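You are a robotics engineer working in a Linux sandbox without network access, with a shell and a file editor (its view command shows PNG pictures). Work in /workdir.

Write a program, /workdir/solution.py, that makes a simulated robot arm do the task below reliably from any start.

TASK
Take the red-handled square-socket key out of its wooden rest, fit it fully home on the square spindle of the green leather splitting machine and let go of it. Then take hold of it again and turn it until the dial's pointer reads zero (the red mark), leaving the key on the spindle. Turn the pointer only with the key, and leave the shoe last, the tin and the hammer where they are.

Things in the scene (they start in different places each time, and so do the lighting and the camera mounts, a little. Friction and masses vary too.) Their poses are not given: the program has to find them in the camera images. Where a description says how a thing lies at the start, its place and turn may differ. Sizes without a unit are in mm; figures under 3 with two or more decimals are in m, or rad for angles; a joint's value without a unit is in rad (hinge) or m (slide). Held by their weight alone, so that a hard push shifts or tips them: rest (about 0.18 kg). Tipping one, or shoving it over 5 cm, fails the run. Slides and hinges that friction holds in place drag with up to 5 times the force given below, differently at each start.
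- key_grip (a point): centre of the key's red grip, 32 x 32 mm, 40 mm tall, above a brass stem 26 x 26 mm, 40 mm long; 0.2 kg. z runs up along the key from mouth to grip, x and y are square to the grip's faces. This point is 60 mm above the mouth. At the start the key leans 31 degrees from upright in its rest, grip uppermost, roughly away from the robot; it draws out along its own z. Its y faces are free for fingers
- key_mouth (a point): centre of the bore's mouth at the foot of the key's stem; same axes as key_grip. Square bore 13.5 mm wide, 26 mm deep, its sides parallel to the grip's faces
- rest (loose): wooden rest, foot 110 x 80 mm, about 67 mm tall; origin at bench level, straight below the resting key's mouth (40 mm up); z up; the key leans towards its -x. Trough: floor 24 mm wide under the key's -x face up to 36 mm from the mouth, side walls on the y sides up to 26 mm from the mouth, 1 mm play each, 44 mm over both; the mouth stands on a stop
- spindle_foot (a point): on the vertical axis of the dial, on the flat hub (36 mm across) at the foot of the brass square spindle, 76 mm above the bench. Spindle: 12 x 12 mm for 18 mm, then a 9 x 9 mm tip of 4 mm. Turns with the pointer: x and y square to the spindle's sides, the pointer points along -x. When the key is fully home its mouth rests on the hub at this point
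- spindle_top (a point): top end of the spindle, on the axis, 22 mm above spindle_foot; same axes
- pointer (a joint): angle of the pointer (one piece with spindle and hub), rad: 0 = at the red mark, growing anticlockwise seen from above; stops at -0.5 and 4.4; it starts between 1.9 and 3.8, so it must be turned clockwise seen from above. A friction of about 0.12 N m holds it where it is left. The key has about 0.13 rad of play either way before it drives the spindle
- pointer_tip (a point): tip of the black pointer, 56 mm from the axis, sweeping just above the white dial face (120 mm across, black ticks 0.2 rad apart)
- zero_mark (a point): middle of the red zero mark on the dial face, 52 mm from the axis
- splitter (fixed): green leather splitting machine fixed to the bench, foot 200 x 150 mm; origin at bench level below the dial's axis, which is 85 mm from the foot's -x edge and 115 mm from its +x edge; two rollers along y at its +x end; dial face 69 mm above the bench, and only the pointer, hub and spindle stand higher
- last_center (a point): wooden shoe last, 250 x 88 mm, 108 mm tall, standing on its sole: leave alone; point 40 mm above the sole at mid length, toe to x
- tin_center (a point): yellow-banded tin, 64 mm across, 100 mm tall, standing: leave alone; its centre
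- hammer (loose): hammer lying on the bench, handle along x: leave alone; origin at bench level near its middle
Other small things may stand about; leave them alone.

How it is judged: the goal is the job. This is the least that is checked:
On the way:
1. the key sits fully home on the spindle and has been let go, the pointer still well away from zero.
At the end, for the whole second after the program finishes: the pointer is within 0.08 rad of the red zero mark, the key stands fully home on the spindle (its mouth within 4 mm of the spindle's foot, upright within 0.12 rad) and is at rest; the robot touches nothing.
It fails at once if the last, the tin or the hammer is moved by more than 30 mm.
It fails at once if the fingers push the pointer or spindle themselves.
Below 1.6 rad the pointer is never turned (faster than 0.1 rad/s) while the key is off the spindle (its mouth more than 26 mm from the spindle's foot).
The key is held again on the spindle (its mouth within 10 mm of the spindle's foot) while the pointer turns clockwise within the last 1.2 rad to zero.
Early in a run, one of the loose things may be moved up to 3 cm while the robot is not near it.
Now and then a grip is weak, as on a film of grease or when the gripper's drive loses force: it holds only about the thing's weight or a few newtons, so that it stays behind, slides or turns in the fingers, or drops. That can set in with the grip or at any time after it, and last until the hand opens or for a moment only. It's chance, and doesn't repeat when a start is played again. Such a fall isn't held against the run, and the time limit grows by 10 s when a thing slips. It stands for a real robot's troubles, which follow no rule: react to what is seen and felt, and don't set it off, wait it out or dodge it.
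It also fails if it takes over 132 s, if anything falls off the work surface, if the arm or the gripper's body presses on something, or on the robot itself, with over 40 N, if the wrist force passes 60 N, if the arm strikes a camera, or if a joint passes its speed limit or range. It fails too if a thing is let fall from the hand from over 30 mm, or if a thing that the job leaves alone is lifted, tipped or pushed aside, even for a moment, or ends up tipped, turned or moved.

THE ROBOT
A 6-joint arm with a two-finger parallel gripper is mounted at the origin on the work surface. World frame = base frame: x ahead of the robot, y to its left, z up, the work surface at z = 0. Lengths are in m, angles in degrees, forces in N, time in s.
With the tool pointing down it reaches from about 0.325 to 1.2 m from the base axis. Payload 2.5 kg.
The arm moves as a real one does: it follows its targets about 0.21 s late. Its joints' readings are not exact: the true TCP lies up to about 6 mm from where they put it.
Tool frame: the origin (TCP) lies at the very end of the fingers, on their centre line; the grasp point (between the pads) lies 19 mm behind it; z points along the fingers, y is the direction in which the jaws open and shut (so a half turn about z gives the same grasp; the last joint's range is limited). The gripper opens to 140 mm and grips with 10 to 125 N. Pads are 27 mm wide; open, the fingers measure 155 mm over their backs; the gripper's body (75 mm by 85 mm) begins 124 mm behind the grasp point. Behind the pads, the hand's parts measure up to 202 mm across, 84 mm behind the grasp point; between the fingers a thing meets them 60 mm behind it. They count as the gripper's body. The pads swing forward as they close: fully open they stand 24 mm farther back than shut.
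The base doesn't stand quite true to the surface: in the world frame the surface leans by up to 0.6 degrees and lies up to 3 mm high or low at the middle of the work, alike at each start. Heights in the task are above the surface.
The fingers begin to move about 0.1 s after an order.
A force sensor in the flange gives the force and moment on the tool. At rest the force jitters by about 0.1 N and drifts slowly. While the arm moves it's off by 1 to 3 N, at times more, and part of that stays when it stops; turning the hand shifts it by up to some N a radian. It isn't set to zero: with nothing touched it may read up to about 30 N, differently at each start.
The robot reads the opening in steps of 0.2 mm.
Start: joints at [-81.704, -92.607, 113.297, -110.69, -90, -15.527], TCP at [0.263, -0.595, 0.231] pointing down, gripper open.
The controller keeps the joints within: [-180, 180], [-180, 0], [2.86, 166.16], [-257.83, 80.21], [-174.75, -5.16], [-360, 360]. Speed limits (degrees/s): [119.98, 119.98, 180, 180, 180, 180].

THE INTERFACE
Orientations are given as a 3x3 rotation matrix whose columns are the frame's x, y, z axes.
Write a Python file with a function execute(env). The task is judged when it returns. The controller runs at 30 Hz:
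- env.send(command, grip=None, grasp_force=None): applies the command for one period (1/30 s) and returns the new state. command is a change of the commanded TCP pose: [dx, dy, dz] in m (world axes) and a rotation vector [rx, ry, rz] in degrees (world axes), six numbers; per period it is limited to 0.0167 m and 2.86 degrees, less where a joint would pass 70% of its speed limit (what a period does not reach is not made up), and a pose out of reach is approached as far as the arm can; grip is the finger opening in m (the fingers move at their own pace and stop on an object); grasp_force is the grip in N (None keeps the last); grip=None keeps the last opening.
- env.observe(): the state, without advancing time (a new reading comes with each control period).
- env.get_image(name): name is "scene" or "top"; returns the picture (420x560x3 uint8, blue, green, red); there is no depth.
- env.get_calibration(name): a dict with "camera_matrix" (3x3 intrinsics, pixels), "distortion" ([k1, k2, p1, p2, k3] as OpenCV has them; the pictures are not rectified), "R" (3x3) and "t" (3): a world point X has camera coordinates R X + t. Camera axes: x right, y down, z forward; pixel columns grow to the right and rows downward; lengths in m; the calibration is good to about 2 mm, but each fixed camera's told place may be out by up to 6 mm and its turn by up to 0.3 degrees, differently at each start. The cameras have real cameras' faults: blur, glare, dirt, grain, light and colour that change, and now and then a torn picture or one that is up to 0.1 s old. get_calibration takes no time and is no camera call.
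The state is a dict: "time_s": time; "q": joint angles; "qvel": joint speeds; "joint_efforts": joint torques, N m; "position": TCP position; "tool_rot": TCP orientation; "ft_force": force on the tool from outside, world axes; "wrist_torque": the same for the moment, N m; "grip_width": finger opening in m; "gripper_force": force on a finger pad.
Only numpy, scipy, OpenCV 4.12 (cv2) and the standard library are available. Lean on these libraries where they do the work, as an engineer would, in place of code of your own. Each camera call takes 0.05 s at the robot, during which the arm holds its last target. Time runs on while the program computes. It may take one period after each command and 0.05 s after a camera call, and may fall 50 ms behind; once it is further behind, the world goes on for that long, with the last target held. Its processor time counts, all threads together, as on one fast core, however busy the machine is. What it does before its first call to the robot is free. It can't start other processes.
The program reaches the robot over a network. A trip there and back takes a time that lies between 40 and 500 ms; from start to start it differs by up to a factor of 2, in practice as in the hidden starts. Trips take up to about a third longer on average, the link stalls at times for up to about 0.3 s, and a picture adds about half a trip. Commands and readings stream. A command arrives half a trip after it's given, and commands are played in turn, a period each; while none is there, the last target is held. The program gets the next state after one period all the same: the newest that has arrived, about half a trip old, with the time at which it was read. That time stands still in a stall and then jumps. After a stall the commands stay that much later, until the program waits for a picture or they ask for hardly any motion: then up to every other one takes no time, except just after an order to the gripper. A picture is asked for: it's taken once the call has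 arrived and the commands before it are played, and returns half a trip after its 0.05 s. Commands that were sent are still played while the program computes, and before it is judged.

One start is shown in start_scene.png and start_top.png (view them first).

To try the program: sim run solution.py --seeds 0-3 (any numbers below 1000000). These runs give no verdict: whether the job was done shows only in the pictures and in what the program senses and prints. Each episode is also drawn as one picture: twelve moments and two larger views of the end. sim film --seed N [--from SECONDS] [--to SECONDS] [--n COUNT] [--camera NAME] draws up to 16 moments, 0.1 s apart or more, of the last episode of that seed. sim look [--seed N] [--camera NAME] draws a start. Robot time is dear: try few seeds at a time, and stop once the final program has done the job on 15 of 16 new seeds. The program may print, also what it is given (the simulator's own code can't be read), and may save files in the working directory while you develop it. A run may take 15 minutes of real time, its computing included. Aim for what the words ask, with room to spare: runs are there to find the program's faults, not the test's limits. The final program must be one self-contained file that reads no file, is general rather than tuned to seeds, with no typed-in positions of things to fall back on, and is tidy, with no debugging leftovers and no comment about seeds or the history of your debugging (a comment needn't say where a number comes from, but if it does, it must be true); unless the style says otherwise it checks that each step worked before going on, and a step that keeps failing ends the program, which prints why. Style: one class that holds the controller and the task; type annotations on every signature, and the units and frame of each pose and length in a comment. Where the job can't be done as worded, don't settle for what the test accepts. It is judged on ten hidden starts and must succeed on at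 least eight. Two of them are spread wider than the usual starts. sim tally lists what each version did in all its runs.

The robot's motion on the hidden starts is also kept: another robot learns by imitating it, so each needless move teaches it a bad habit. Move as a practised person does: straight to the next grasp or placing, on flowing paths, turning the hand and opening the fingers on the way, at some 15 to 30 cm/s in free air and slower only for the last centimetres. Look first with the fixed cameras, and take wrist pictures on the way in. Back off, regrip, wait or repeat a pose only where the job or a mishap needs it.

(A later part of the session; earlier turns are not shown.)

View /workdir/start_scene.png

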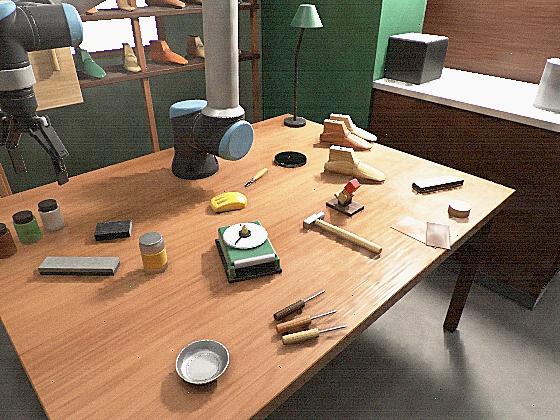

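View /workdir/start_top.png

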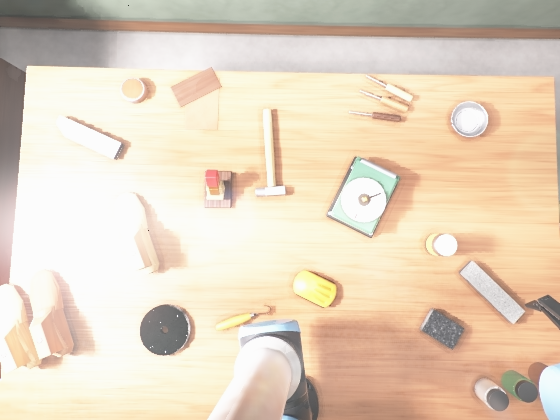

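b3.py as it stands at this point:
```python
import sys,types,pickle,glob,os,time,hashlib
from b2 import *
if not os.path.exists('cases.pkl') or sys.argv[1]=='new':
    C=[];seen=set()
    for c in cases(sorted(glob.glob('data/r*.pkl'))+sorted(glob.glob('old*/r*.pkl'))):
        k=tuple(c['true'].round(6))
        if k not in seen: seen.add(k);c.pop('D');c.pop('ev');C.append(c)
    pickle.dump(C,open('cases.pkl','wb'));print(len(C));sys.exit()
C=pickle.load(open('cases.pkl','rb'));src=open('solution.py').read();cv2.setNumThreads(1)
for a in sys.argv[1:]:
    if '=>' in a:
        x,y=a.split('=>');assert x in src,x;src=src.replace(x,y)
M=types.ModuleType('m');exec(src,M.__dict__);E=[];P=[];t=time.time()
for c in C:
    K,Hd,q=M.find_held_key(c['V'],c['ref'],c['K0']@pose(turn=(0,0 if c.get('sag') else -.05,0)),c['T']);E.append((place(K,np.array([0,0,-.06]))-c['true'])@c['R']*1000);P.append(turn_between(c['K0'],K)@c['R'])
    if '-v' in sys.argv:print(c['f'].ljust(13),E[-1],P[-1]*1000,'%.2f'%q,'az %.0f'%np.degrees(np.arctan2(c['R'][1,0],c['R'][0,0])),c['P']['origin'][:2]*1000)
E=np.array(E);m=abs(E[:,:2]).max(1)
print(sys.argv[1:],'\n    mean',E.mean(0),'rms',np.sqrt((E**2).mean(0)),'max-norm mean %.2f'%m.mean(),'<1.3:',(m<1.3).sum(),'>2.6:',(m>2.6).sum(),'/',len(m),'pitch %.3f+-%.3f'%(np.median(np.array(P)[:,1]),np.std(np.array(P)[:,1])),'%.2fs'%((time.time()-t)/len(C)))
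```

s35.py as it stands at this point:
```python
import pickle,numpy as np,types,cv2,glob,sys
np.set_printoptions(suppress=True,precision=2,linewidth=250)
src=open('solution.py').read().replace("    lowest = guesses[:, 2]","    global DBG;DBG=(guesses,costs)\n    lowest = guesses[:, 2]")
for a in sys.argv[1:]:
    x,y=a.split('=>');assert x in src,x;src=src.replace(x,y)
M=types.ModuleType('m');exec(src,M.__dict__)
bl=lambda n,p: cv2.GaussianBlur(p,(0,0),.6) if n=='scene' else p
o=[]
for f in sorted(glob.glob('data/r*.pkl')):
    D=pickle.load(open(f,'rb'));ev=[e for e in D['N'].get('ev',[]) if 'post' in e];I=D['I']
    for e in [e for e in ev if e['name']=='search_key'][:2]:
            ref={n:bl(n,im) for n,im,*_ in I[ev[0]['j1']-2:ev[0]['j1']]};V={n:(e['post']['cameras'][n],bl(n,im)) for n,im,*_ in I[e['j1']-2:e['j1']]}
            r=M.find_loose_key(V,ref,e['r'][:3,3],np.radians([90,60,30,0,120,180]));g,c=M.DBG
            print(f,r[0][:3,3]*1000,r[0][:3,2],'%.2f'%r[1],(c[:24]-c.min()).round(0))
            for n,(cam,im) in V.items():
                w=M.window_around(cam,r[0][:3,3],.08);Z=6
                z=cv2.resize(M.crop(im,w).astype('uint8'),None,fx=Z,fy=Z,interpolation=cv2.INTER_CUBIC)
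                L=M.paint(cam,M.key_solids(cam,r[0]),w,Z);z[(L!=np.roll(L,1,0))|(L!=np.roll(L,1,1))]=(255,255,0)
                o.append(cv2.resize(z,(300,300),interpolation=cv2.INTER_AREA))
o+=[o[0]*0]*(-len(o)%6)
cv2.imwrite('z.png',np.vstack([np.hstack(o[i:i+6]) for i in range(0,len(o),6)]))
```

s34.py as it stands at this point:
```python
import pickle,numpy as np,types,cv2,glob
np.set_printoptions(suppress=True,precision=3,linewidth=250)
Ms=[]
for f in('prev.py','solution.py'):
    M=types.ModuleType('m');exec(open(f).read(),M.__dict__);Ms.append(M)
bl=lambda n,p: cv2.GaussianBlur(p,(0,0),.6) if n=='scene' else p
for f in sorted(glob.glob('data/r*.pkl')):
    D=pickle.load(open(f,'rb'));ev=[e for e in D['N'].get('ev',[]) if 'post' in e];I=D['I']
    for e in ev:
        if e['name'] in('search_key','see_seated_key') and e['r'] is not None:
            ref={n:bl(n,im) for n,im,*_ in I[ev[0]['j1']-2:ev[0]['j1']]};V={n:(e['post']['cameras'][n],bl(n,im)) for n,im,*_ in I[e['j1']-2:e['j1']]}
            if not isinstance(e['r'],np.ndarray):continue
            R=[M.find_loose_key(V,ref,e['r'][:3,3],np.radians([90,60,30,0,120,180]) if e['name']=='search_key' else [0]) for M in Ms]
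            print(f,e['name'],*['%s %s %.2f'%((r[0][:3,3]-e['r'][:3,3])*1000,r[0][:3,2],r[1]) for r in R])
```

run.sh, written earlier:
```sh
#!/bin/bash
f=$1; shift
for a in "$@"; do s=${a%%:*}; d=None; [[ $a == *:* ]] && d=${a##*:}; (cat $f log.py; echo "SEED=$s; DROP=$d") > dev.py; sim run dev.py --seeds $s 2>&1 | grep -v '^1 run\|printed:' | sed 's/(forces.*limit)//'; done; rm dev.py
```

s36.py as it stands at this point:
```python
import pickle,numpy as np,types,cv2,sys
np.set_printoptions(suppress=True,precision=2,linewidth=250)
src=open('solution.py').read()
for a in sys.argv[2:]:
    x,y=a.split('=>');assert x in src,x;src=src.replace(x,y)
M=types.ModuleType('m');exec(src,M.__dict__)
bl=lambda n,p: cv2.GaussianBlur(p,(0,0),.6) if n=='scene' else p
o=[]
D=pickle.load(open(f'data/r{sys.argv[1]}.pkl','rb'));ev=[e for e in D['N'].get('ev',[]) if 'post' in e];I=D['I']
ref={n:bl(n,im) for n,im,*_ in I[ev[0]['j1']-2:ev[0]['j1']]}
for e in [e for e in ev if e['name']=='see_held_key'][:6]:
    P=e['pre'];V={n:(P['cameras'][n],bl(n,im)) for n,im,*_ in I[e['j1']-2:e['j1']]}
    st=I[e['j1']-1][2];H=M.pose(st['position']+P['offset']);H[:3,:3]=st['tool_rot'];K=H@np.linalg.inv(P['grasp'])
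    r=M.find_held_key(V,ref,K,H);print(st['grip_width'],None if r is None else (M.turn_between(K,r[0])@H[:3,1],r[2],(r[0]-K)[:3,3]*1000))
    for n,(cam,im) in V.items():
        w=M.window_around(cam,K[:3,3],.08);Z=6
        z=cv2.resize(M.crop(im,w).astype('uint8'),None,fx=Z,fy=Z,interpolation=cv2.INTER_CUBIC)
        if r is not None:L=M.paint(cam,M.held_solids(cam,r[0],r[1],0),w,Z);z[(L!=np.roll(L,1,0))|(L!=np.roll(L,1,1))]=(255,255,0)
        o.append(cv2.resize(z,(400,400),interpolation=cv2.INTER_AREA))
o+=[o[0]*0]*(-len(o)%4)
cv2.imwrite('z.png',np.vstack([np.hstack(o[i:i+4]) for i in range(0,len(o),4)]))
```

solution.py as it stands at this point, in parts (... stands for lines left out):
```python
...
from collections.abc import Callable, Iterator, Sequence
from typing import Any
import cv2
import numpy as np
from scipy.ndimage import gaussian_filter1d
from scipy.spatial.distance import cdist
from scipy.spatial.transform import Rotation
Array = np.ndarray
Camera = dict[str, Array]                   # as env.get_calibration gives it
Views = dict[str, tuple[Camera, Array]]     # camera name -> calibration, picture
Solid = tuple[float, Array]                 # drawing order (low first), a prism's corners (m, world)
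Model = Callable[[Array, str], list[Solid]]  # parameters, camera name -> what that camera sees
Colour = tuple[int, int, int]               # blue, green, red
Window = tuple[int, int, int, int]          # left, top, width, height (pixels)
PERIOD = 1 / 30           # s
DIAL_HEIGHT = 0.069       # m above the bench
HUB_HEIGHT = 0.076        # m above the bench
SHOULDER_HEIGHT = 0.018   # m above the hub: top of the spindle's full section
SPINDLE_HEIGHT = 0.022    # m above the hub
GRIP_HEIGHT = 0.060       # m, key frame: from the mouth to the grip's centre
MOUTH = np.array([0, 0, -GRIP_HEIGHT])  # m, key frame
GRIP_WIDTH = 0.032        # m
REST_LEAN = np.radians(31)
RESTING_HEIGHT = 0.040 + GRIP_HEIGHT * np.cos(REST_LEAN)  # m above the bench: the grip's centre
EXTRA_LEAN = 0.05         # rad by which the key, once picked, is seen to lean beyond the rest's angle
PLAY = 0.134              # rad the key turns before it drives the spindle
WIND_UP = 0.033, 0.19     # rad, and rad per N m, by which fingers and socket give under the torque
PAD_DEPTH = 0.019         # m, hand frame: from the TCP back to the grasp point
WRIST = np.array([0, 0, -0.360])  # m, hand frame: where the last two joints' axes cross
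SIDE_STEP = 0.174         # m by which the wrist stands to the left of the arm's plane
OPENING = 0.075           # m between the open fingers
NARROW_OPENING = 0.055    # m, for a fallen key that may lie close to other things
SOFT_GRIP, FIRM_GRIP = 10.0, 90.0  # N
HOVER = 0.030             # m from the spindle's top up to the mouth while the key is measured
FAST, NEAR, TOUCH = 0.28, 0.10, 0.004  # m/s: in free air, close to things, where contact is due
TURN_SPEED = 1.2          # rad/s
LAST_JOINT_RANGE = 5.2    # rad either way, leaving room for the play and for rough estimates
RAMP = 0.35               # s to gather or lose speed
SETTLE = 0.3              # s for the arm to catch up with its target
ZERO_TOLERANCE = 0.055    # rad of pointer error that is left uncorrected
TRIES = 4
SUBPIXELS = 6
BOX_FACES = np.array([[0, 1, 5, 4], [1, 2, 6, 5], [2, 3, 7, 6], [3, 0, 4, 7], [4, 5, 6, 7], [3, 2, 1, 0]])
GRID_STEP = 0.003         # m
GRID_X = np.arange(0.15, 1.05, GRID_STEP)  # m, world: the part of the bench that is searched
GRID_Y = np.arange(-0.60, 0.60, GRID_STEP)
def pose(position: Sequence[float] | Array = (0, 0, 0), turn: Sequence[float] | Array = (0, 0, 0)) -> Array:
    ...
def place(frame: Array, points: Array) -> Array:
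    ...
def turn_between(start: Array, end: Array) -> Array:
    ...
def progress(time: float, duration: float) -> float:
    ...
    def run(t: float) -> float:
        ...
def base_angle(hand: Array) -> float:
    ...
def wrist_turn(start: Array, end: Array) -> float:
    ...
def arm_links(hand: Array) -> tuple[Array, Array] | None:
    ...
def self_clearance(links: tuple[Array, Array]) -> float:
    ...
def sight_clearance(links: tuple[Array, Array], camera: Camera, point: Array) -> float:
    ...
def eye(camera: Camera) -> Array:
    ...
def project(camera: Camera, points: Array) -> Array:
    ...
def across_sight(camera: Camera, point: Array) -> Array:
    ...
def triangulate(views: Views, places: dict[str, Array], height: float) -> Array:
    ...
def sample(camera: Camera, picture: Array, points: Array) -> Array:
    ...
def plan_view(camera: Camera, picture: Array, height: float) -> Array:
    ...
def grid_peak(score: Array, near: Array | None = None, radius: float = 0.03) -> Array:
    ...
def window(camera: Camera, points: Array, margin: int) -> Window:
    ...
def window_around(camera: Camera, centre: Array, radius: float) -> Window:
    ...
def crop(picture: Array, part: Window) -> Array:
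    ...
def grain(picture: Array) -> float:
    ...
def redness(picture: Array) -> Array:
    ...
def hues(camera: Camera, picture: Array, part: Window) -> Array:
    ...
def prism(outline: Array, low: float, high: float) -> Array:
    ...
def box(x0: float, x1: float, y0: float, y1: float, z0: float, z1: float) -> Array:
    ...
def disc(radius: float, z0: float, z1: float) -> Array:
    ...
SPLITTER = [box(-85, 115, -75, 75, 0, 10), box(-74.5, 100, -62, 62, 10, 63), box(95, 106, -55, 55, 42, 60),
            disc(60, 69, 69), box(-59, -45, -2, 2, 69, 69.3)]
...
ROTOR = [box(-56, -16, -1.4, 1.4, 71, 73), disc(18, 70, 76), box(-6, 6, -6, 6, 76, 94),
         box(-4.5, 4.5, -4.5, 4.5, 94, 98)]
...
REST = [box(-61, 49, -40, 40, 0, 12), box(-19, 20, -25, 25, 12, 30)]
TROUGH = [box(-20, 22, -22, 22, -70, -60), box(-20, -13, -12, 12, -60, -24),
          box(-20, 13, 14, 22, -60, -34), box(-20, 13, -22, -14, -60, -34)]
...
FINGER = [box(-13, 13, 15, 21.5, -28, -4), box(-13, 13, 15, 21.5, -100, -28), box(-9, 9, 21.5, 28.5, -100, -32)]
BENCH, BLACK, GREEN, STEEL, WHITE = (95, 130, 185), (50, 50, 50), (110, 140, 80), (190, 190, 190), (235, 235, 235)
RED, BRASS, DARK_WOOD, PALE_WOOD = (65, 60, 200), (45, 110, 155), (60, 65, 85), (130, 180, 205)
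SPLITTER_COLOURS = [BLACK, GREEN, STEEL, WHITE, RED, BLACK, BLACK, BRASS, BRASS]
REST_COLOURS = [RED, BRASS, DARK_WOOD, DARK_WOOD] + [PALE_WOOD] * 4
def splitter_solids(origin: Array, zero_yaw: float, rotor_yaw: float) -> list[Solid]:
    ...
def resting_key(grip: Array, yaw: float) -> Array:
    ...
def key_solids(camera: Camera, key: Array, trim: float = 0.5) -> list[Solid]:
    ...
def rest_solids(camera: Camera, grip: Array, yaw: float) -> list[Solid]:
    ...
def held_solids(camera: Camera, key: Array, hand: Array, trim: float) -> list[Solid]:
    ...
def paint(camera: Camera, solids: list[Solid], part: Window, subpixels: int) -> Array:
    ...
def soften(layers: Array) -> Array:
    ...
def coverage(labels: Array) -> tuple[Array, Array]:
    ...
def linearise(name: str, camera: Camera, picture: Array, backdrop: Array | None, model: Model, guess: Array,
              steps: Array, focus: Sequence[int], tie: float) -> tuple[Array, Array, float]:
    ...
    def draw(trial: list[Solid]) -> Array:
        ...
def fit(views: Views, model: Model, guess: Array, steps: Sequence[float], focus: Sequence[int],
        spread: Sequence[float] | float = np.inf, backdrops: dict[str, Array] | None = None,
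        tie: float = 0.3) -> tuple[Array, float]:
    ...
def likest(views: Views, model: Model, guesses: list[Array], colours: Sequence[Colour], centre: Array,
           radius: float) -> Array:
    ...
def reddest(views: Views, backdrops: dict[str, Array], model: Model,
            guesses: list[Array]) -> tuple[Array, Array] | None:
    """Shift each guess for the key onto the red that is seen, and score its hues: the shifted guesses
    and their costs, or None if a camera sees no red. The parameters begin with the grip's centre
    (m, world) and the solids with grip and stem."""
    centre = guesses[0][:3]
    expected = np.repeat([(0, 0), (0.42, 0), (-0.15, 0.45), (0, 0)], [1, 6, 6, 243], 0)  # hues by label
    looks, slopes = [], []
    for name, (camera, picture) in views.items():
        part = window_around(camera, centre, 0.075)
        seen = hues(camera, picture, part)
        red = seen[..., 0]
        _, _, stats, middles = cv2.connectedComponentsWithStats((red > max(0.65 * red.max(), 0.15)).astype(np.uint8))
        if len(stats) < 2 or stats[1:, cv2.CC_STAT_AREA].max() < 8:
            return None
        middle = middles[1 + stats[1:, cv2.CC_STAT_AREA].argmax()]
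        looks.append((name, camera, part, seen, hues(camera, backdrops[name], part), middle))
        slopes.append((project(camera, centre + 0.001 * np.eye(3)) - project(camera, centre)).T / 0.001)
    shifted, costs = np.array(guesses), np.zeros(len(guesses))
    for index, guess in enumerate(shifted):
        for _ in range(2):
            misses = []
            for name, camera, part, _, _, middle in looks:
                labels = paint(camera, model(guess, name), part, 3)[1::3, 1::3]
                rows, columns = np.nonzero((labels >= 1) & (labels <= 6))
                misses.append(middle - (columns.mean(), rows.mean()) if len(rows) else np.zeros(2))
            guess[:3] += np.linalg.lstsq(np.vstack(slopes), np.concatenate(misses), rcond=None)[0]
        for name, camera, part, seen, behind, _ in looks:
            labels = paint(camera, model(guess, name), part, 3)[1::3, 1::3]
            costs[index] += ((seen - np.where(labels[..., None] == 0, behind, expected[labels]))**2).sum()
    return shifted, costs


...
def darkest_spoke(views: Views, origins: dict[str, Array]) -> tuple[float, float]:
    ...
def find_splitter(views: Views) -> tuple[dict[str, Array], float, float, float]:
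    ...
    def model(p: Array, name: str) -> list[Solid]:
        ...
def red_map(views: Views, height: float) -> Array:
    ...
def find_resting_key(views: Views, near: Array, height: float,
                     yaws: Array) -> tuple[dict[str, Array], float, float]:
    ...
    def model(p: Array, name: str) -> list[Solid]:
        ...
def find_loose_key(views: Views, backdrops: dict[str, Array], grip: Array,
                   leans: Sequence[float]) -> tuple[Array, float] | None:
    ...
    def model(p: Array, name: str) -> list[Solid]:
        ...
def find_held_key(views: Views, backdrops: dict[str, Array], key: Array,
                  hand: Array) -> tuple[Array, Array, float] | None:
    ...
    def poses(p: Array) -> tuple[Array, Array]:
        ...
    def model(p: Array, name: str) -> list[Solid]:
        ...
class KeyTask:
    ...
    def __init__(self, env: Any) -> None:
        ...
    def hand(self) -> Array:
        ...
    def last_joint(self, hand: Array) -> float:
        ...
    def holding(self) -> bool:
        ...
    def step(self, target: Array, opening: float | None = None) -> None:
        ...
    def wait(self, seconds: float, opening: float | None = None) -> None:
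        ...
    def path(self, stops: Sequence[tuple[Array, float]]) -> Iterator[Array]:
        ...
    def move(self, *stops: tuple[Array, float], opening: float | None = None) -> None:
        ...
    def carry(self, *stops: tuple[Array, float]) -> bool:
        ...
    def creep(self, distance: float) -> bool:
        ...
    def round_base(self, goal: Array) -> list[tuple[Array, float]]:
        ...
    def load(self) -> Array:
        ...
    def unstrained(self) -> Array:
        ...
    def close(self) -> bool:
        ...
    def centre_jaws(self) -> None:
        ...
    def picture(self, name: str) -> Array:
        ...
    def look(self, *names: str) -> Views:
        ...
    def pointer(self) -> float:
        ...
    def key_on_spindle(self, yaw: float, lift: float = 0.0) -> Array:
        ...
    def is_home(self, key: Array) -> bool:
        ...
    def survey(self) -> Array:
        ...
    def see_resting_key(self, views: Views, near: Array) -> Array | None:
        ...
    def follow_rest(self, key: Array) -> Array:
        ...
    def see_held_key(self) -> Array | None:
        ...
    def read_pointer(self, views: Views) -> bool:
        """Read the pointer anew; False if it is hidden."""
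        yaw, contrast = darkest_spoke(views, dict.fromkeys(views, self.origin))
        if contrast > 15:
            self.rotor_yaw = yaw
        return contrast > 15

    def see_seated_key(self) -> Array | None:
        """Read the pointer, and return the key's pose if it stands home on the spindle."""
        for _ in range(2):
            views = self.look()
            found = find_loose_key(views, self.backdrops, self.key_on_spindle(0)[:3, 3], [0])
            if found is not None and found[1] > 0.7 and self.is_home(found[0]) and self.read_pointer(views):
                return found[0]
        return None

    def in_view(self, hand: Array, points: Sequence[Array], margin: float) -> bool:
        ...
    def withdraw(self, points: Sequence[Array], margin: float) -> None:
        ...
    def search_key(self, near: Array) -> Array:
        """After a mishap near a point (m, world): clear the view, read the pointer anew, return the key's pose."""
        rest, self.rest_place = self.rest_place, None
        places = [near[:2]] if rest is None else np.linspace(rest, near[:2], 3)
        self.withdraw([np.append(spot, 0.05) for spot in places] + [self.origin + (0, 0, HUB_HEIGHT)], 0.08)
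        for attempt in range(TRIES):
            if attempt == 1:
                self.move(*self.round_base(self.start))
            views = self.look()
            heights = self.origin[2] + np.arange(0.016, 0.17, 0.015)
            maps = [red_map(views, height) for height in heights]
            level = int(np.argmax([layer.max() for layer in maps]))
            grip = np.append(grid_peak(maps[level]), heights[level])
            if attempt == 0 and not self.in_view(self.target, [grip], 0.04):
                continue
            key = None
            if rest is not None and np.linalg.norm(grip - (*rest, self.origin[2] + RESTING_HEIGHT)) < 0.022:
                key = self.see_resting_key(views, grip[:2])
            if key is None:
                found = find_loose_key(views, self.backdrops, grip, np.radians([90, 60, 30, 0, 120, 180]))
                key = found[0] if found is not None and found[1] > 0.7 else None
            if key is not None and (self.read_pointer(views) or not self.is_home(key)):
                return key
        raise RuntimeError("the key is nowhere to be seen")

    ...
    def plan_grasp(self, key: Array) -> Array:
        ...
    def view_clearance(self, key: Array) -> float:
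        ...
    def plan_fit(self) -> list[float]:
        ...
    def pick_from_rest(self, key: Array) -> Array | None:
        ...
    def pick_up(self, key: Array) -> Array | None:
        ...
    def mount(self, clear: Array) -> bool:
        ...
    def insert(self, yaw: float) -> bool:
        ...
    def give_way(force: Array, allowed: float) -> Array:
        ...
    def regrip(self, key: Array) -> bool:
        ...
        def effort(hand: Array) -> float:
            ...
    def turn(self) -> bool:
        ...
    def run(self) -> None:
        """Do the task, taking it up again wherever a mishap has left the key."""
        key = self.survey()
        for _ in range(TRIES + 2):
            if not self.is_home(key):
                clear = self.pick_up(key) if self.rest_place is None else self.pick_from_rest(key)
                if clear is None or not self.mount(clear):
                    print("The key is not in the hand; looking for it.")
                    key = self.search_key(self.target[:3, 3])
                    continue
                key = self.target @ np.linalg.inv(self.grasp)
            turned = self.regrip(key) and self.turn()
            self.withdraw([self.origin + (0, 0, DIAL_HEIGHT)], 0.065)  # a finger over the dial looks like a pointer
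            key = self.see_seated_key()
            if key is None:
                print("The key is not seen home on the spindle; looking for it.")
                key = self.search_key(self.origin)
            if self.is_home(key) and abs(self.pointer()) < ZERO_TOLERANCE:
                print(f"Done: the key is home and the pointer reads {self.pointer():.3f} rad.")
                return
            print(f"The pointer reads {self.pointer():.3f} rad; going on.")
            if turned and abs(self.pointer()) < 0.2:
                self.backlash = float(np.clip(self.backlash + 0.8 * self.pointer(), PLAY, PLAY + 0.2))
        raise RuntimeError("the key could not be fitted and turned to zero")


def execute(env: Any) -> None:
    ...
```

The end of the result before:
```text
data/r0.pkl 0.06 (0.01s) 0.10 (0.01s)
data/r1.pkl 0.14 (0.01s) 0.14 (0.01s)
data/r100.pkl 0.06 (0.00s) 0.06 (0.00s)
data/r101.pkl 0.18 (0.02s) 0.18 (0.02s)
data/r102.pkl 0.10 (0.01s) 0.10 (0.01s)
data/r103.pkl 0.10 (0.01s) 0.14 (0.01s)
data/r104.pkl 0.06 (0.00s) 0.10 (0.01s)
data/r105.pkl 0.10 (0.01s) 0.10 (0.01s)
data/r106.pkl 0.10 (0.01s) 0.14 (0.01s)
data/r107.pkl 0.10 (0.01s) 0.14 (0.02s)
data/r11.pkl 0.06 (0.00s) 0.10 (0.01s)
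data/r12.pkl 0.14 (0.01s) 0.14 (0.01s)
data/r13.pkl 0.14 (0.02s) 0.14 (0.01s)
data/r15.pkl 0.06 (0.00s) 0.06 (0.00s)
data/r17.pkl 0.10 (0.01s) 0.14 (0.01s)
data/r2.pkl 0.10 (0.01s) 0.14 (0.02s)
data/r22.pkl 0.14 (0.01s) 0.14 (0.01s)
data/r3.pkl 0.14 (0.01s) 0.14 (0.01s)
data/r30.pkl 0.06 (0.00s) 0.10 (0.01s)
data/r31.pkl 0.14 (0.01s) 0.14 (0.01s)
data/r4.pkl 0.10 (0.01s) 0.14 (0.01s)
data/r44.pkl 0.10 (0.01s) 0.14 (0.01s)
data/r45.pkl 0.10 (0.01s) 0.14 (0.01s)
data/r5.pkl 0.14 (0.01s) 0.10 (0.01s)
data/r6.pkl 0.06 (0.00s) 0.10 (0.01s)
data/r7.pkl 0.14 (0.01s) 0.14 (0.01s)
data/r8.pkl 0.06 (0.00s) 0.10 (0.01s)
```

```bash
cd /workdir && ./run.sh solution.py 314 301
```

```text
seed 314: ran (33.58 s, 1.46 s of it while the program computed)
  peaks : {'wrist_N': 31.48, 'joint_speed': 0.5}
    Done: the key is home and the pointer reads 0.026 rad.
seed 314 drawn, picture: /workdir/pics/film_79_314.png
seed 301: ran (67.58 s, 4.43 s of it while the program computed)
  peaks : {'wrist_N': 16.74, 'joint_speed': 0.42}
    The key is not seen home on the spindle; looking for it.
    The pointer reads -0.002 rad; going on.
    The key is not in the hand; looking for it.
    The key is not seen home on the spindle; looking for it.
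    Stopped: the key is nowhere to be seen.
seed 301 drawn, picture: /workdir/pics/film_80_301.png
```

```bash
cd /workdir && cat > s37.py <<'E'
import pickle,numpy as np,types,cv2,sys
np.set_printoptions(suppress=True,precision=3,linewidth=250)
src=open('solution.py').read()
for a in sys.argv[2:]:
    x,y=a.split('=>');assert x in src,x;src=src.replace(x,y)
M=types.ModuleType('m');exec(src,M.__dict__)
bl=lambda n,p: cv2.GaussianBlur(p,(0,0),.6) if n=='scene' else p
o=[]
D=pickle.load(open(f'data/r{sys.argv[1]}.pkl','rb'));ev=[e for e in D['N'].get('ev',[]) if 'post' in e];I=D['I']
for e in D['N']['ev']: print(e['name'],e['i0'],e.get('i1'),e['j0'],e.get('j1'),end=' | ')
print()
ref={n:bl(n,im) for n,im,*_ in I[ev[0]['j1']-2:ev[0]['j1']]}
e=[e for e in ev if e['name']=='see_seated_key'][0];P=e['pre'];G=P['origin']+(0,0,.136)
for j in list(range(e['j0'],len(I)-1,2))[:8]:
    V={n:(P['cameras'][n],bl(n,im)) for n,im,*_ in I[j:j+2]}
    r=M.find_loose_key(V,ref,G,[0]);print(j,None if r is None else (r[2-1],(M.place(r[0],M.MOUTH)-G+(0,0,.06))*1000,r[0][:3,2]),M.darkest_spoke(V,dict.fromkeys(V,P['origin'])))
    for n,(cam,im) in V.items():
        w=M.window_around(cam,G,.08);Z=6
        z=cv2.resize(M.crop(im,w).astype('uint8'),None,fx=Z,fy=Z,interpolation=cv2.INTER_CUBIC)
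        if r is not None:L=M.paint(cam,M.key_solids(cam,r[0]),w,Z);z[(L!=np.roll(L,1,0))|(L!=np.roll(L,1,1))]=(255,255,0)
        o.append(cv2.resize(z,(400,400),interpolation=cv2.INTER_AREA))
o+=[o[0]*0]*(-len(o)%4)
cv2.imwrite('z.png',np.vstack([np.hstack(o[i:i+4]) for i in range(0,len(o),4)]))
E
python3 s37.py 301
```

View /workdir/z.png

```text
survey 0 0 0 2 | pick_from_rest 0 153 2 3 | follow_rest 98 98 2 3 | close 136 153 3 3 | see_held_key 238 238 3 5 | insert 238 448 5 5 | regrip 448 545 5 5 | close 544 545 5 5 | turn 545 649 5 5 | withdraw 649 696 5 5 | see_seated_key 696 696 5 9 | search_key 696 737 9 11 | withdraw 696 737 9 9 | read_pointer 737 737 11 11 | pick_up 737 1095 11 11 | close 1079 1095 11 11 | search_key 1095 1211 11 17 | withdraw 1095 1158 11 11 | read_pointer 1211 1211 17 17 | regrip 1211 1325 17 17 | close 1324 1325 17 17 | turn 1325 1354 17 17 | withdraw 1354 1401 17 17 | see_seated_key 1401 1401 17 21 | search_key 1401 None 21 None | withdraw 1401 1442 21 21 | 
5 None (0.5846852994181004, 70.75824737548828)
7 (0.7167566840766113, array([-0.879, -6.033, 75.521]), array([-0.028, -0.112,  0.993])) (0.5846852994181004, 72.65697479248047)
9 (0.6279343740819091, array([-7.37 , -0.472, 76.443]), array([0.029, 0.008, 1.   ])) (0.5759586531581288, 81.37675476074219)
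11 None (0.5846852994181004, 81.19624328613281)
13 None (0.5846852994181004, 91.0357666015625)
15 (0.8134690789206906, array([ 0.419, -1.354,  0.557]), array([-0.001, -0.001,  1.   ])) (0.5846852994181004, 83.62297058105469)
17 (0.7524530009373481, array([-1.213, -5.097, 77.348]), array([-0.023, -0.121,  0.992])) (0.5759586531581288, 72.00152587890625)
19 None (0.5672320068981571, 81.70770263671875)
```

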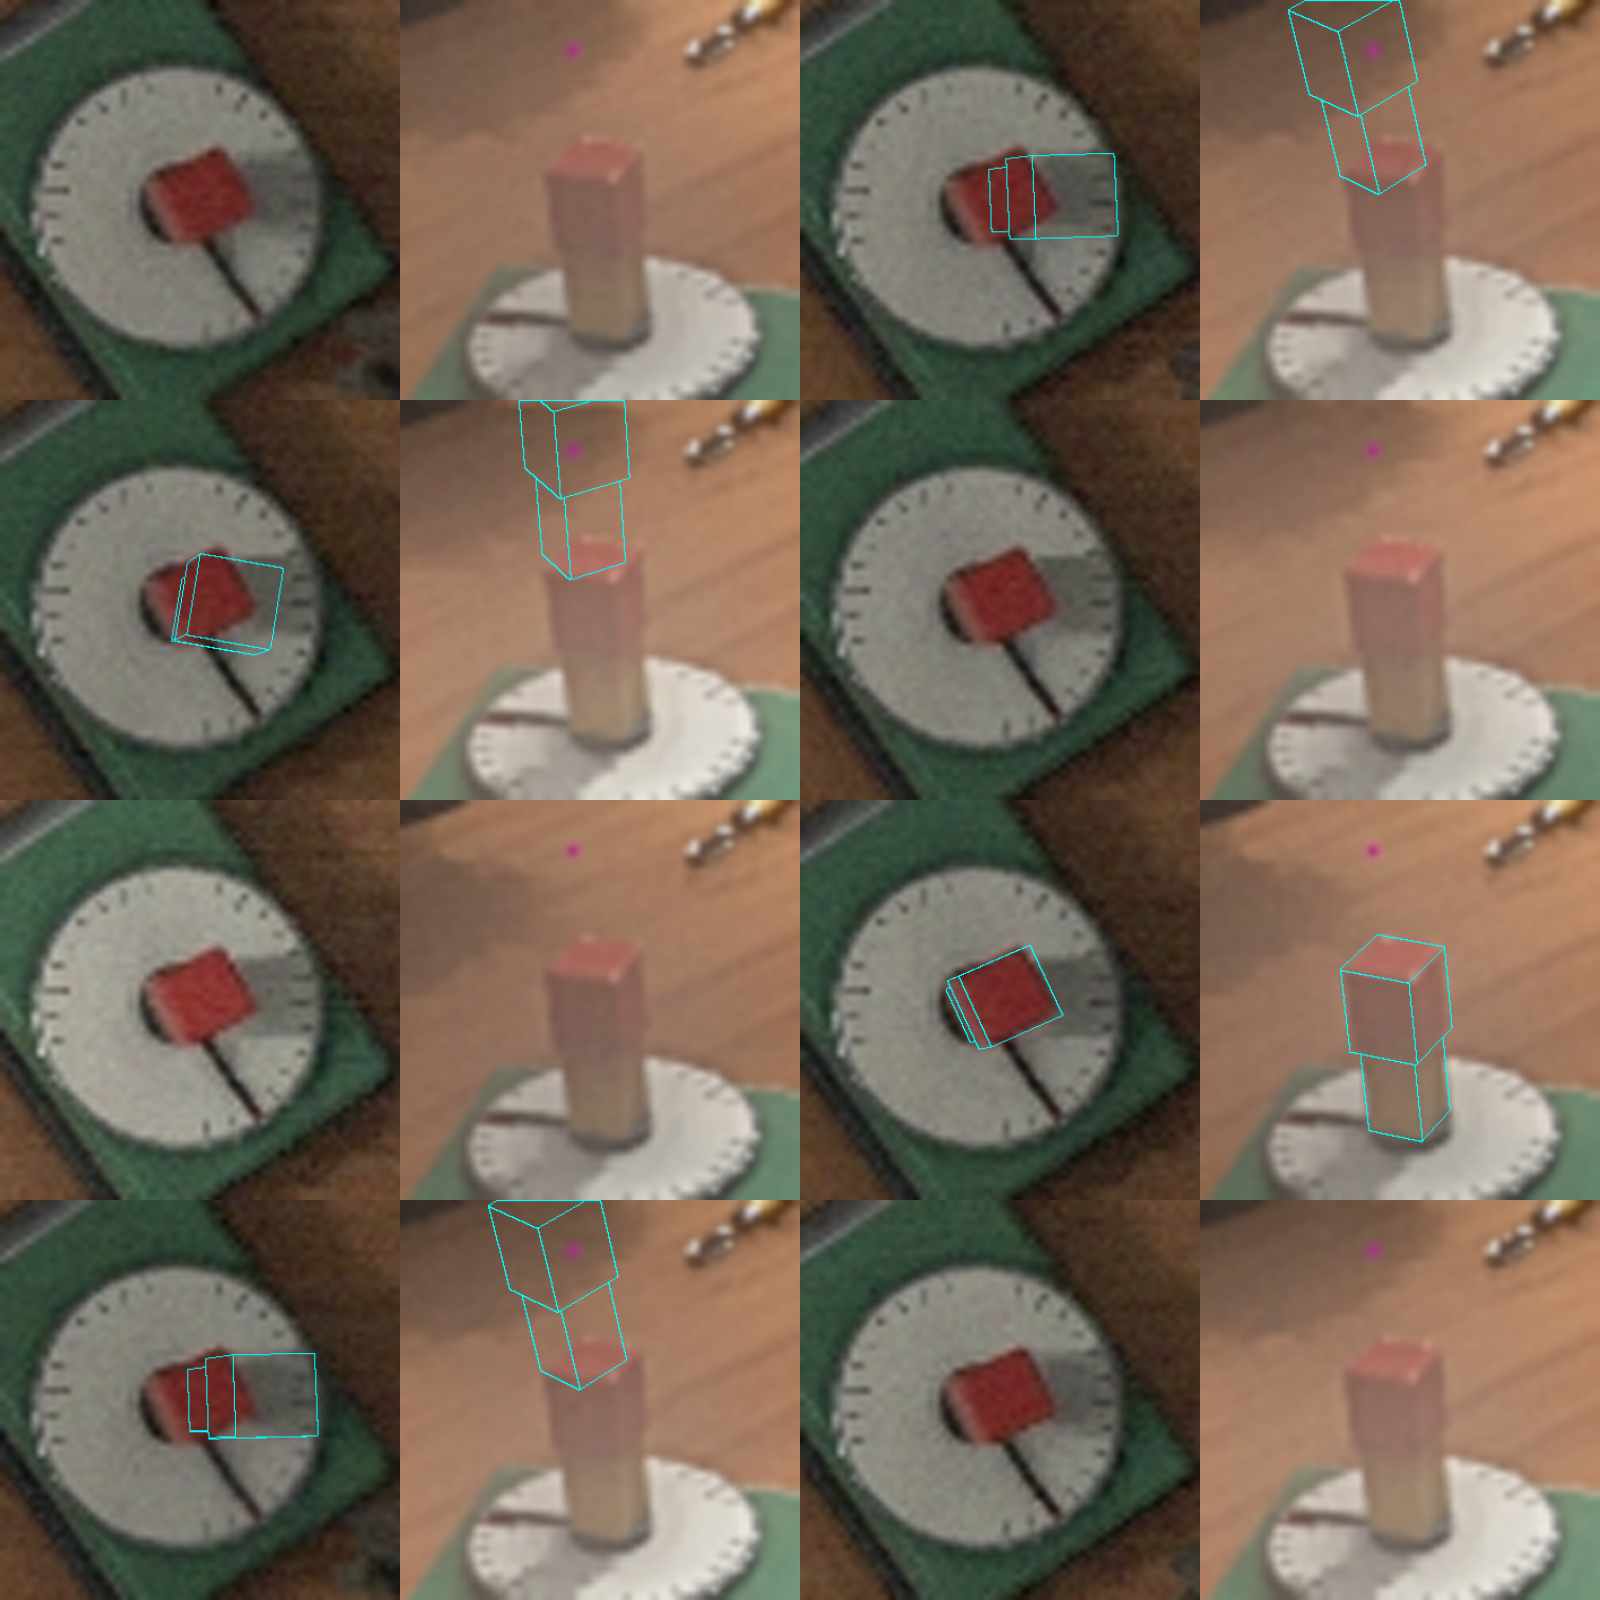

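```bash
cd /workdir && python3 - <<'E'
s=open('solution.py').read()
s=s.replace('''        red = seen[..., 0]
        _, _, stats, middles = cv2.connectedComponentsWithStats((red > max(0.65 * red.max(), 0.15)).astype(np.uint8))
''','''        peak = cv2.medianBlur(seen[..., 0].astype(np.float32), 5).max()  # a stuck pixel may be redder than the key
        red = seen[..., 0] > max(0.7 * peak, 0.15)
        _, _, stats, middles = cv2.connectedComponentsWithStats(red.astype(np.uint8))
''')
s=s.replace('''                key = found[0] if found is not None and found[1] > 0.7 else None
''','''                if found is not None and found[1] > 0.7 and np.linalg.norm(found[0][:3, 3] - grip) < 0.035:
                    key = found[0]
''')
open('solution.py','w').write(s)
E
python3 s37.py 301 '        red = seen[..., 0] >=>        print("   ",name,peak,np.median(seen[...,0]));red = seen[..., 0] >'; python3 s31.py | cut -c1-40; python3 b3.py x=\>x; python3 s35.py | cut -c1-80;  python3 s34.py | grep seated | awk '{print $NF,$1}' | sort | head -3
```

```text
survey 0 0 0 2 | pick_from_rest 0 153 2 3 | follow_rest 98 98 2 3 | close 136 153 3 3 | see_held_key 238 238 3 5 | insert 238 448 5 5 | regrip 448 545 5 5 | close 544 545 5 5 | turn 545 649 5 5 | withdraw 649 696 5 5 | see_seated_key 696 696 5 9 | search_key 696 737 9 11 | withdraw 696 737 9 9 | read_pointer 737 737 11 11 | pick_up 737 1095 11 11 | close 1079 1095 11 11 | search_key 1095 1211 11 17 | withdraw 1095 1158 11 11 | read_pointer 1211 1211 17 17 | regrip 1211 1325 17 17 | close 1324 1325 17 17 | turn 1325 1354 17 17 | withdraw 1354 1401 17 17 | see_seated_key 1401 1401 17 21 | search_key 1401 None 21 None | withdraw 1401 1442 21 21 | 
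    top 0.45 -0.0023136927047744393
    scene 0.25327188 0.08829620480537415
5 (0.8536763768685887, array([ 0.046, -1.198,  0.234]), array([0.001, 0.003, 1.   ])) (0.5846852994181004, 70.75824737548828)
    top 0.45 -0.007948905695229769
    scene 0.25869158 0.09679660946130753
7 (0.8432511012550135, array([ 0.614, -1.537,  0.647]), array([-0.007,  0.008,  1.   ])) (0.5846852994181004, 72.65697479248047)
    top 0.45 -0.02496049739420414
    scene 0.2537437 0.09189104288816452
9 (0.8743656726646082, array([ 0.357, -1.302,  0.862]), array([0.001, 0.005, 1.   ])) (0.5759586531581288, 81.37675476074219)
    top 0.45 -0.024413605220615864
    scene 0.2647571 0.09140272438526154
11 (0.8611793480210277, array([ 0.044, -1.194,  0.404]), array([0.003, 0.006, 1.   ])) (0.5846852994181004, 81.19624328613281)
    top 0.45 -0.027142908424139023
    scene 0.26226214 0.08003149181604385
13 (0.8483233641334773, array([ 0.501, -1.617,  0.363]), array([0.001, 0.007, 1.   ])) (0.5846852994181004, 91.0357666015625)
    top 0.45 -0.025939398445189
    scene 0.26770037 0.08412058651447296
15 (0.8375284815213816, array([ 1.026, -1.903,  0.596]), array([-0.005,  0.012,  1.   ])) (0.5846852994181004, 83.62297058105469)
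    top 0.45 -0.009432919789105654
    scene 0.25808388 0.09999679028987885
17 (0.8651746048514422, array([ 0.749, -1.547,  0.715]), array([-0.007,  0.006,  1.   ])) (0.5759586531581288, 72.00152587890625)
    top 0.45 -0.002041624393314123
    scene 0.25395855 0.08904522657394409
19 (0.8682382177489095, array([ 0.606, -1.486,  0.94 ]), array([-0.004,  0.004,  1.   ])) (0.5672320068981571, 81.70770263671875)
0 true 0.50 got 0.53 q 0.95 side 0.96 0.
1 true 0.50 got 0.52 q 0.95 side 0.96 0.
2 true 0.30 got 0.32 q 0.95 side 0.96 0.
3 true -0.40 got 0.00 q 0.84 side 0.96 1
4 None
5 true 0.50 got 0.54 q 0.96 side 0.72 0.
6 true 0.50 got 0.55 q 0.94 side 0.90 0.
7 true 0.30 got 0.34 q 0.95 side 0.90 0.
8 true -0.40 got -0.37 q 0.57 side 0.53 
9 true -0.40 got -0.38 q 0.97 side 0.82 
10 true 0.50 got 0.49 q 0.97 side 0.59 0
11 true 0.50 got 0.52 q 0.96 side 0.87 0
12 true 0.30 got 0.29 q 0.98 side 0.86 0
13 None
14 true -0.40 got -0.37 q 0.97 side 0.60
15 true 0.50 got 0.48 q 0.98 side 0.99 0
16 true 0.50 got 0.49 q 0.91 side 0.06 1
17 true 0.30 got 0.29 q 0.93 side 1.00 1
18 true -0.40 got -0.59 q 0.95 side 0.01
19 true -0.40 got 0.00 q 0.81 side 0.99 
20 true -0.40 got -0.52 q 0.87 side 0.25
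['x=>x'] 
    mean [-0.4  0.2  3.9] rms [  2.9   0.8  17.3] max-norm mean 1.45 <1.3: 19 >2.6: 1 / 26 pitch -0.038+-0.097 1.00s
data/r13.pkl [656.01 109.6   16.07] [ 0.57 -0.82  0.03] 0.83 [47. 48. 45. 46. 49
data/r17.pkl [ 504.28 -164.02   14.15] [-0.04 -1.    0.07] 0.92 [31. 34. 37. 40.
data/r19.pkl [630.81  -8.86  18.12] [ 0.78 -0.63  0.04] 0.83 [33. 39. 40. 38. 38
data/r19.pkl [630.53  -9.24  18.06] [ 0.77 -0.64  0.04] 0.75 [35. 40. 41. 37. 38
data/r30.pkl [354.05 257.43  18.82] [ 0.42 -0.91  0.05] 0.85 [45. 40. 38. 40. 44
data/r301.pkl [ 525.57 -209.64  137.31] [0. 0. 1.] 0.88 [54. 57. 58. 59. 57. 54.
data/r301.pkl [ 525.41 -209.67  136.77] [0.   0.01 1.  ] 0.87 [36. 39. 40. 41. 4
data/r31.pkl [627.33 208.78  80.34] [ 0.43 -0.77  0.48] 0.88 [19. 21. 22. 30. 32
0.87 data/r103.pkl
0.87 data/r11.pkl
0.90 data/r13.pkl
```

```bash
cd /workdir && python3 b3.py -v | awk -F'[][]' '{split($2,a," "); if (a[3]>8||a[3]<-8) print}'; python3 - <<'E'
s=open('/workdir/solution.py').read()
old=s[s.index("        peak = cv2.medianBlur"):s.index("        if len(stats) < 2")]
s=s.replace(old,'''        across, down = np.meshgrid(np.linspace(-1, 1, part[2]), np.linspace(-1, 1, part[3]))
        red = (seen[..., 0] / (1 + (np.hypot(across, down) / 0.65)**8)).astype(np.float32)  # fading off centre
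        peak = cv2.medianBlur(red, 5).max()  # a stuck pixel may be redder than the key
        _, _, stats, middles = cv2.connectedComponentsWithStats((red > max(0.7 * peak, 0.15)).astype(np.uint8))
''')
open('/workdir/solution.py','w').write(s)
E
python3 s37.py 301 | tail -n +2| cut -c1-70; python3 s31.py | cut -c1-40; python3 b3.py x=\>x; python3 s35.py | cut -c1-70;  python3 s34.py | grep seated | awk '{print $NF,$1}' | sort | head -3; python3 s36.py 44; python3 s36.py 45
```

```text
data/r102.pkl [-13.7  -1.0  88.2] [  0.0 457.9  -0.2] 0.91 az -141 [ 619.9  141.1]
5 (0.8536763768685887, array([ 0.046, -1.198,  0.234]), array([0.001, 
7 (0.8405561907097234, array([ 0.573, -1.406,  0.623]), array([-0.007,
9 (0.8743656726646082, array([ 0.357, -1.302,  0.862]), array([0.001, 
11 (0.8611793480210277, array([ 0.044, -1.194,  0.404]), array([0.003,
13 (0.8483233641334773, array([ 0.501, -1.617,  0.363]), array([0.001,
15 (0.8375284815213816, array([ 1.026, -1.903,  0.596]), array([-0.005
17 (0.8665287147869292, array([ 0.839, -1.596,  0.802]), array([-0.009
19 (0.8682382177489095, array([ 0.606, -1.486,  0.94 ]), array([-0.004
0 true 0.50 got 0.53 q 0.95 side 0.96 0.
1 true 0.50 got 0.52 q 0.95 side 0.96 0.
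2 true 0.30 got 0.32 q 0.95 side 0.96 0.
3 true -0.40 got 0.00 q 0.84 side 0.96 0
4 None
5 true 0.50 got 0.54 q 0.96 side 0.72 0.
6 true 0.50 got 0.55 q 0.94 side 0.90 0.
7 true 0.30 got 0.34 q 0.95 side 0.90 0.
8 true -0.40 got -0.38 q 0.50 side 0.53 
9 true -0.40 got -0.38 q 0.97 side 0.82 
10 true 0.50 got 0.48 q 0.97 side 0.59 0
11 true 0.50 got 0.52 q 0.96 side 0.87 0
12 true 0.30 got 0.30 q 0.98 side 0.86 0
13 None
14 true -0.40 got -0.38 q 0.97 side 0.60
15 true 0.50 got 0.48 q 0.98 side 0.99 0
16 true 0.50 got 0.49 q 0.91 side 0.06 0
17 true 0.30 got 0.29 q 0.93 side 1.00 0
18 true -0.40 got -0.59 q 0.95 side 0.01
19 true -0.40 got -0.40 q 0.85 side 0.99
20 true -0.40 got -0.52 q 0.87 side 0.25
['x=>x'] 
    mean [ 0.1  0.2  0.5] rms [ 1.0  0.8  1.2] max-norm mean 0.96 <1.3: 20 >2.6: 0 / 26 pitch -0.038+-0.028 1.00s
data/r13.pkl [655.9  109.49  16.01] [ 0.57 -0.82  0.03] 0.82 [47. 48. 
data/r17.pkl [ 504.16 -163.87   14.04] [-0.04 -1.    0.06] 0.92 [31. 3
data/r19.pkl [630.71  -8.89  17.95] [ 0.78 -0.63  0.04] 0.83 [33. 39. 
data/r19.pkl [630.53  -9.24  18.06] [ 0.77 -0.64  0.04] 0.75 [35. 40. 
data/r30.pkl [354.05 257.43  18.82] [ 0.42 -0.91  0.05] 0.85 [45. 40. 
data/r301.pkl [ 523.52 -221.7   208.71] [-0.03 -0.13  0.99] 0.69 [29. 
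data/r301.pkl [ 525.41 -209.67  136.77] [0.   0.01 1.  ] 0.87 [36. 39.
data/r31.pkl [627.33 208.78  80.34] [ 0.43 -0.77  0.48] 0.88 [19. 21. 
0.87 data/r103.pkl
0.87 data/r11.pkl
0.90 data/r13.pkl
0.029512 (np.float64(0.42212040212188834), 0.9618833268494054, array([ 7.68, -2.78, -8.54]))
0.029512 (np.float64(0.011167466268080833), 0.960145631898927, array([1.09, 4.72, 3.55]))
0.029264000000000002 (np.float64(0.4052871613616011), 0.7855640529731414, array([ -3.69,   8.15, -12.26]))
0.029264000000000002 (np.float64(-0.0011138130761960117), 0.940949282861915, array([-16.76,   9.12,  -3.92]))
```

```bash
cd /workdir && awk 'length>120' solution.py; md5sum solution.py && sim run solution.py --seeds 400-407 | sed 's/(forces.*limit)//' | grep -v 'printed:\|drawn'
```

```text
eb343192adef81987dfa78de17139243  solution.py
seed 400: ran (30.23 s, 1.72 s of it while the program computed)
  peaks : {'wrist_N': 16.18, 'joint_speed': 0.47}
    Done: the key is home and the pointer reads -0.019 rad.
seed 401: ran (30.82 s, 1.58 s of it while the program computed)
  peaks : {'wrist_N': 24.14, 'joint_speed': 0.51}
    Done: the key is home and the pointer reads -0.024 rad.
seed 402: ran (32.17 s, 1.41 s of it while the program computed)
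  peaks : {'wrist_N': 14.47, 'joint_speed': 0.4}
    Done: the key is home and the pointer reads 0.016 rad.
seed 403: ran (30.33 s, 1.47 s of it while the program computed)
  peaks : {'wrist_N': 16.91, 'joint_speed': 0.47}
    Done: the key is home and the pointer reads 0.006 rad.
seed 404: ran (30.95 s, 1.48 s of it while the program computed)
  peaks : {'wrist_N': 17.27, 'joint_speed': 0.38}
    Done: the key is home and the pointer reads -0.037 rad.
seed 405: ran (35.09 s, 1.46 s of it while the program computed)
  peaks : {'wrist_N': 39.25, 'joint_speed': 0.49}
    Done: the key is home and the pointer reads 0.003 rad.
seed 406: ran (28.69 s, 1.56 s of it while the program computed)
  peaks : {'wrist_N': 24.31, 'joint_speed': 0.38}
    Done: the key is home and the pointer reads -0.030 rad.
seed 407: ran (34.88 s, 1.66 s of it while the program computed)
  peaks : {'wrist_N': 26.6, 'joint_speed': 0.51}
    Done: the key is home and the pointer reads 0.009 rad.
8 run
```

```bash
cd /workdir && sim run solution.py --seeds 408-415 | sed 's/(forces.*limit)//' | grep -v 'printed:\|drawn'; sim tally | tail -4; python3 - <<'E'
import cv2,glob,numpy as np
o=[]
for s in range(400,416):
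    im=cv2.imread(glob.glob(f'pics/film_*_{s}.png')[0]);row=[]
    for part in (im[675:,:600],im[675:,600:]):
        f=part.astype(np.float32);g=cv2.blur(((f[...,1]-f[...,2]>12)&(f[...,1]-f[...,0]>3)).astype(np.float32),(61,61))
        g[:(110 if not row else 190)]=0;g[:,:110]=0;g[:,480:]=0
        y,x=np.unravel_index(g.argmax(),g.shape);y-=0 if not row else 18
        c=cv2.resize(cv2.getRectSubPix(part,(110,110),(float(x),float(y))),(230,230),interpolation=cv2.INTER_CUBIC);cv2.putText(c,str(s),(3,15),0,.5,(0,255,255));row.append(c)
    o+=row
cv2.imwrite('z.png',np.vstack([np.hstack(o[i:i+8]) for i in range(0,32,8)]))
E
```

View /workdir/z.png

```text
seed 408: ran (32.1 s, 1.63 s of it while the program computed)
  peaks : {'wrist_N': 35.99, 'joint_speed': 0.39}
    Done: the key is home and the pointer reads 0.013 rad.
seed 409: ran (32.07 s, 1.27 s of it while the program computed)
  peaks : {'wrist_N': 8.1, 'joint_speed': 0.41}
    Done: the key is home and the pointer reads 0.016 rad.
seed 410: ran (28.86 s, 2.06 s of it while the program computed)
  peaks : {'wrist_N': 10.31, 'joint_speed': 0.39}
    Done: the key is home and the pointer reads -0.007 rad.
seed 411: ran (29.49 s, 1.33 s of it while the program computed)
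  peaks : {'wrist_N': 14.65, 'joint_speed': 0.4}
    Done: the key is home and the pointer reads 0.003 rad.
seed 412: ran (31.0 s, 1.26 s of it while the program computed)
  peaks : {'wrist_N': 16.76, 'joint_speed': 0.48}
    Done: the key is home and the pointer reads 0.007 rad.
seed 413: ran (34.26 s, 1.38 s of it while the program computed)
  peaks : {'wrist_N': 15.11, 'joint_speed': 0.4}
    Done: the key is home and the pointer reads -0.014 rad.
seed 414: ran (42.13 s, 1.5 s of it while the program computed)
  peaks : {'wrist_N': 21.99, 'joint_speed': 0.4}
    The pointer reads 0.074 rad; going on.
    Done: the key is home and the pointer reads -0.013 rad.
seed 415: ran (29.62 s, 1.43 s of it while the program computed)
  peaks : {'wrist_N': 24.1, 'joint_speed': 0.49}
    Done: the key is home and the pointer reads -0.021 rad.
8 run
version 53, solution.py: 16 runs, on seeds 300-315; peak wrist force 36 N, highest fall 0 mm, largest shift of a thing to be left alone 7 mm
version 54, dev.py: 1 runs, on seeds 314; peak wrist force 32 N, highest fall 0 mm, largest shift of a thing to be left alone 0 mm
version 55, dev.py: 1 runs, on seeds 301; peak wrist force 17 N, highest fall 0 mm, largest shift of a thing to be left alone 0 mm
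version 56, solution.py as it stands: 16 runs, on seeds 400-415; peak wrist force 39 N, highest fall 0 mm, largest shift of a thing to be left alone 7 mm
```

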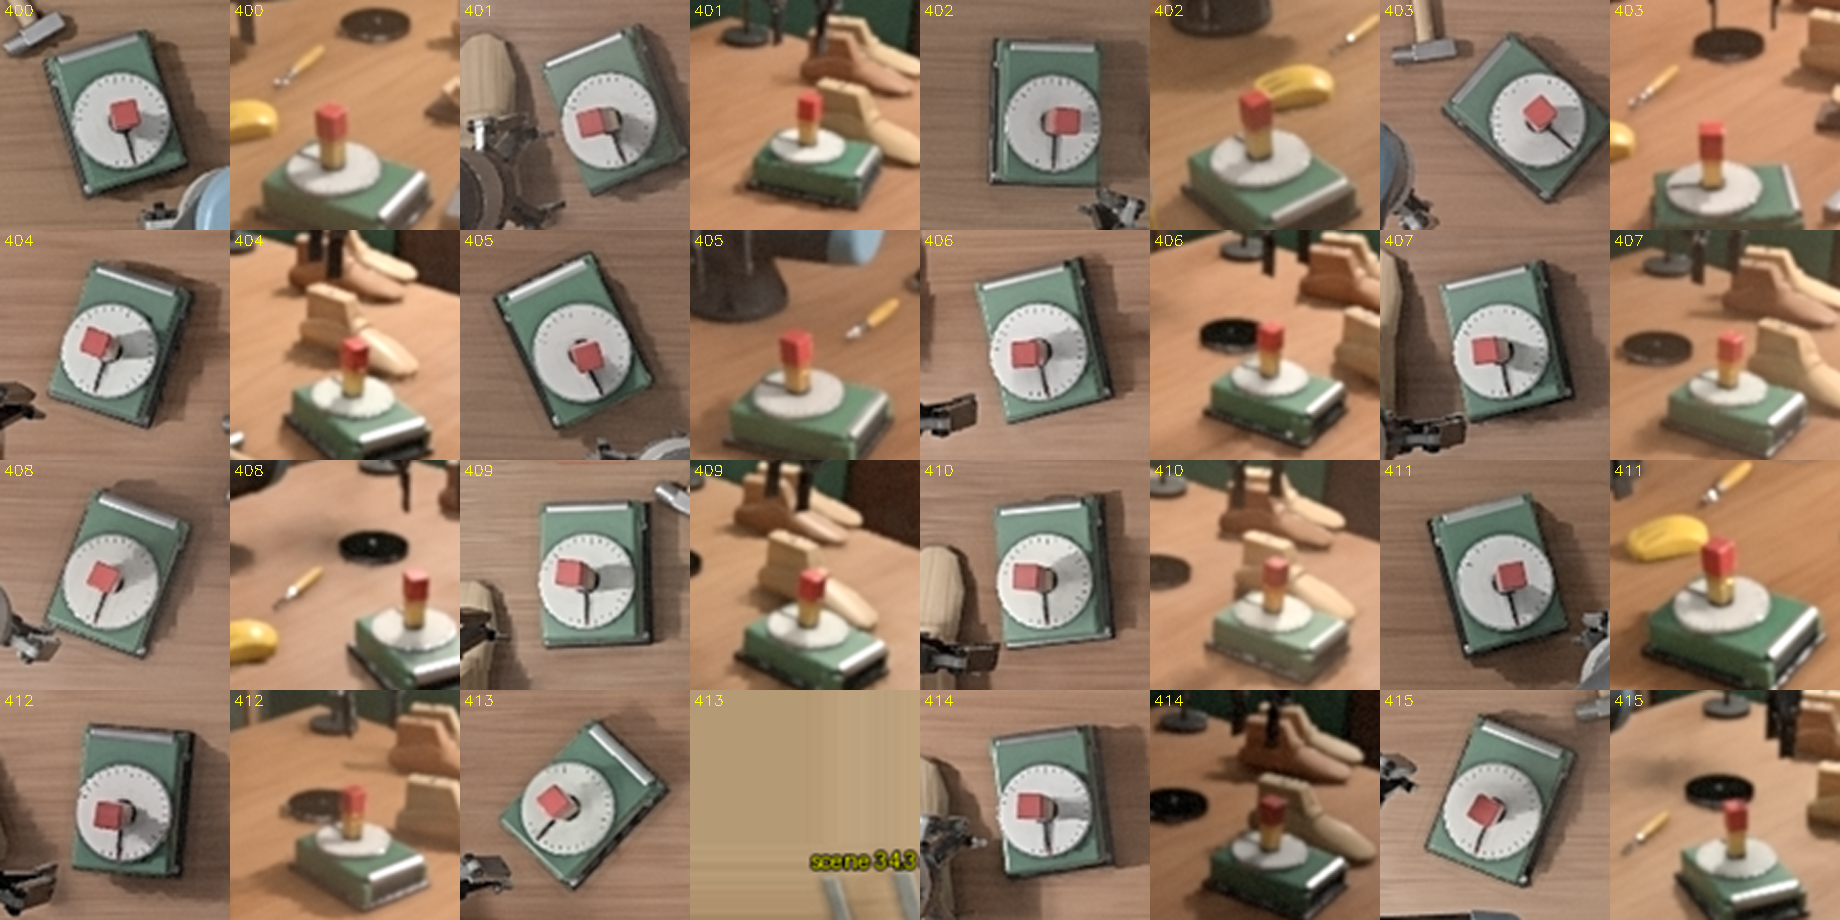

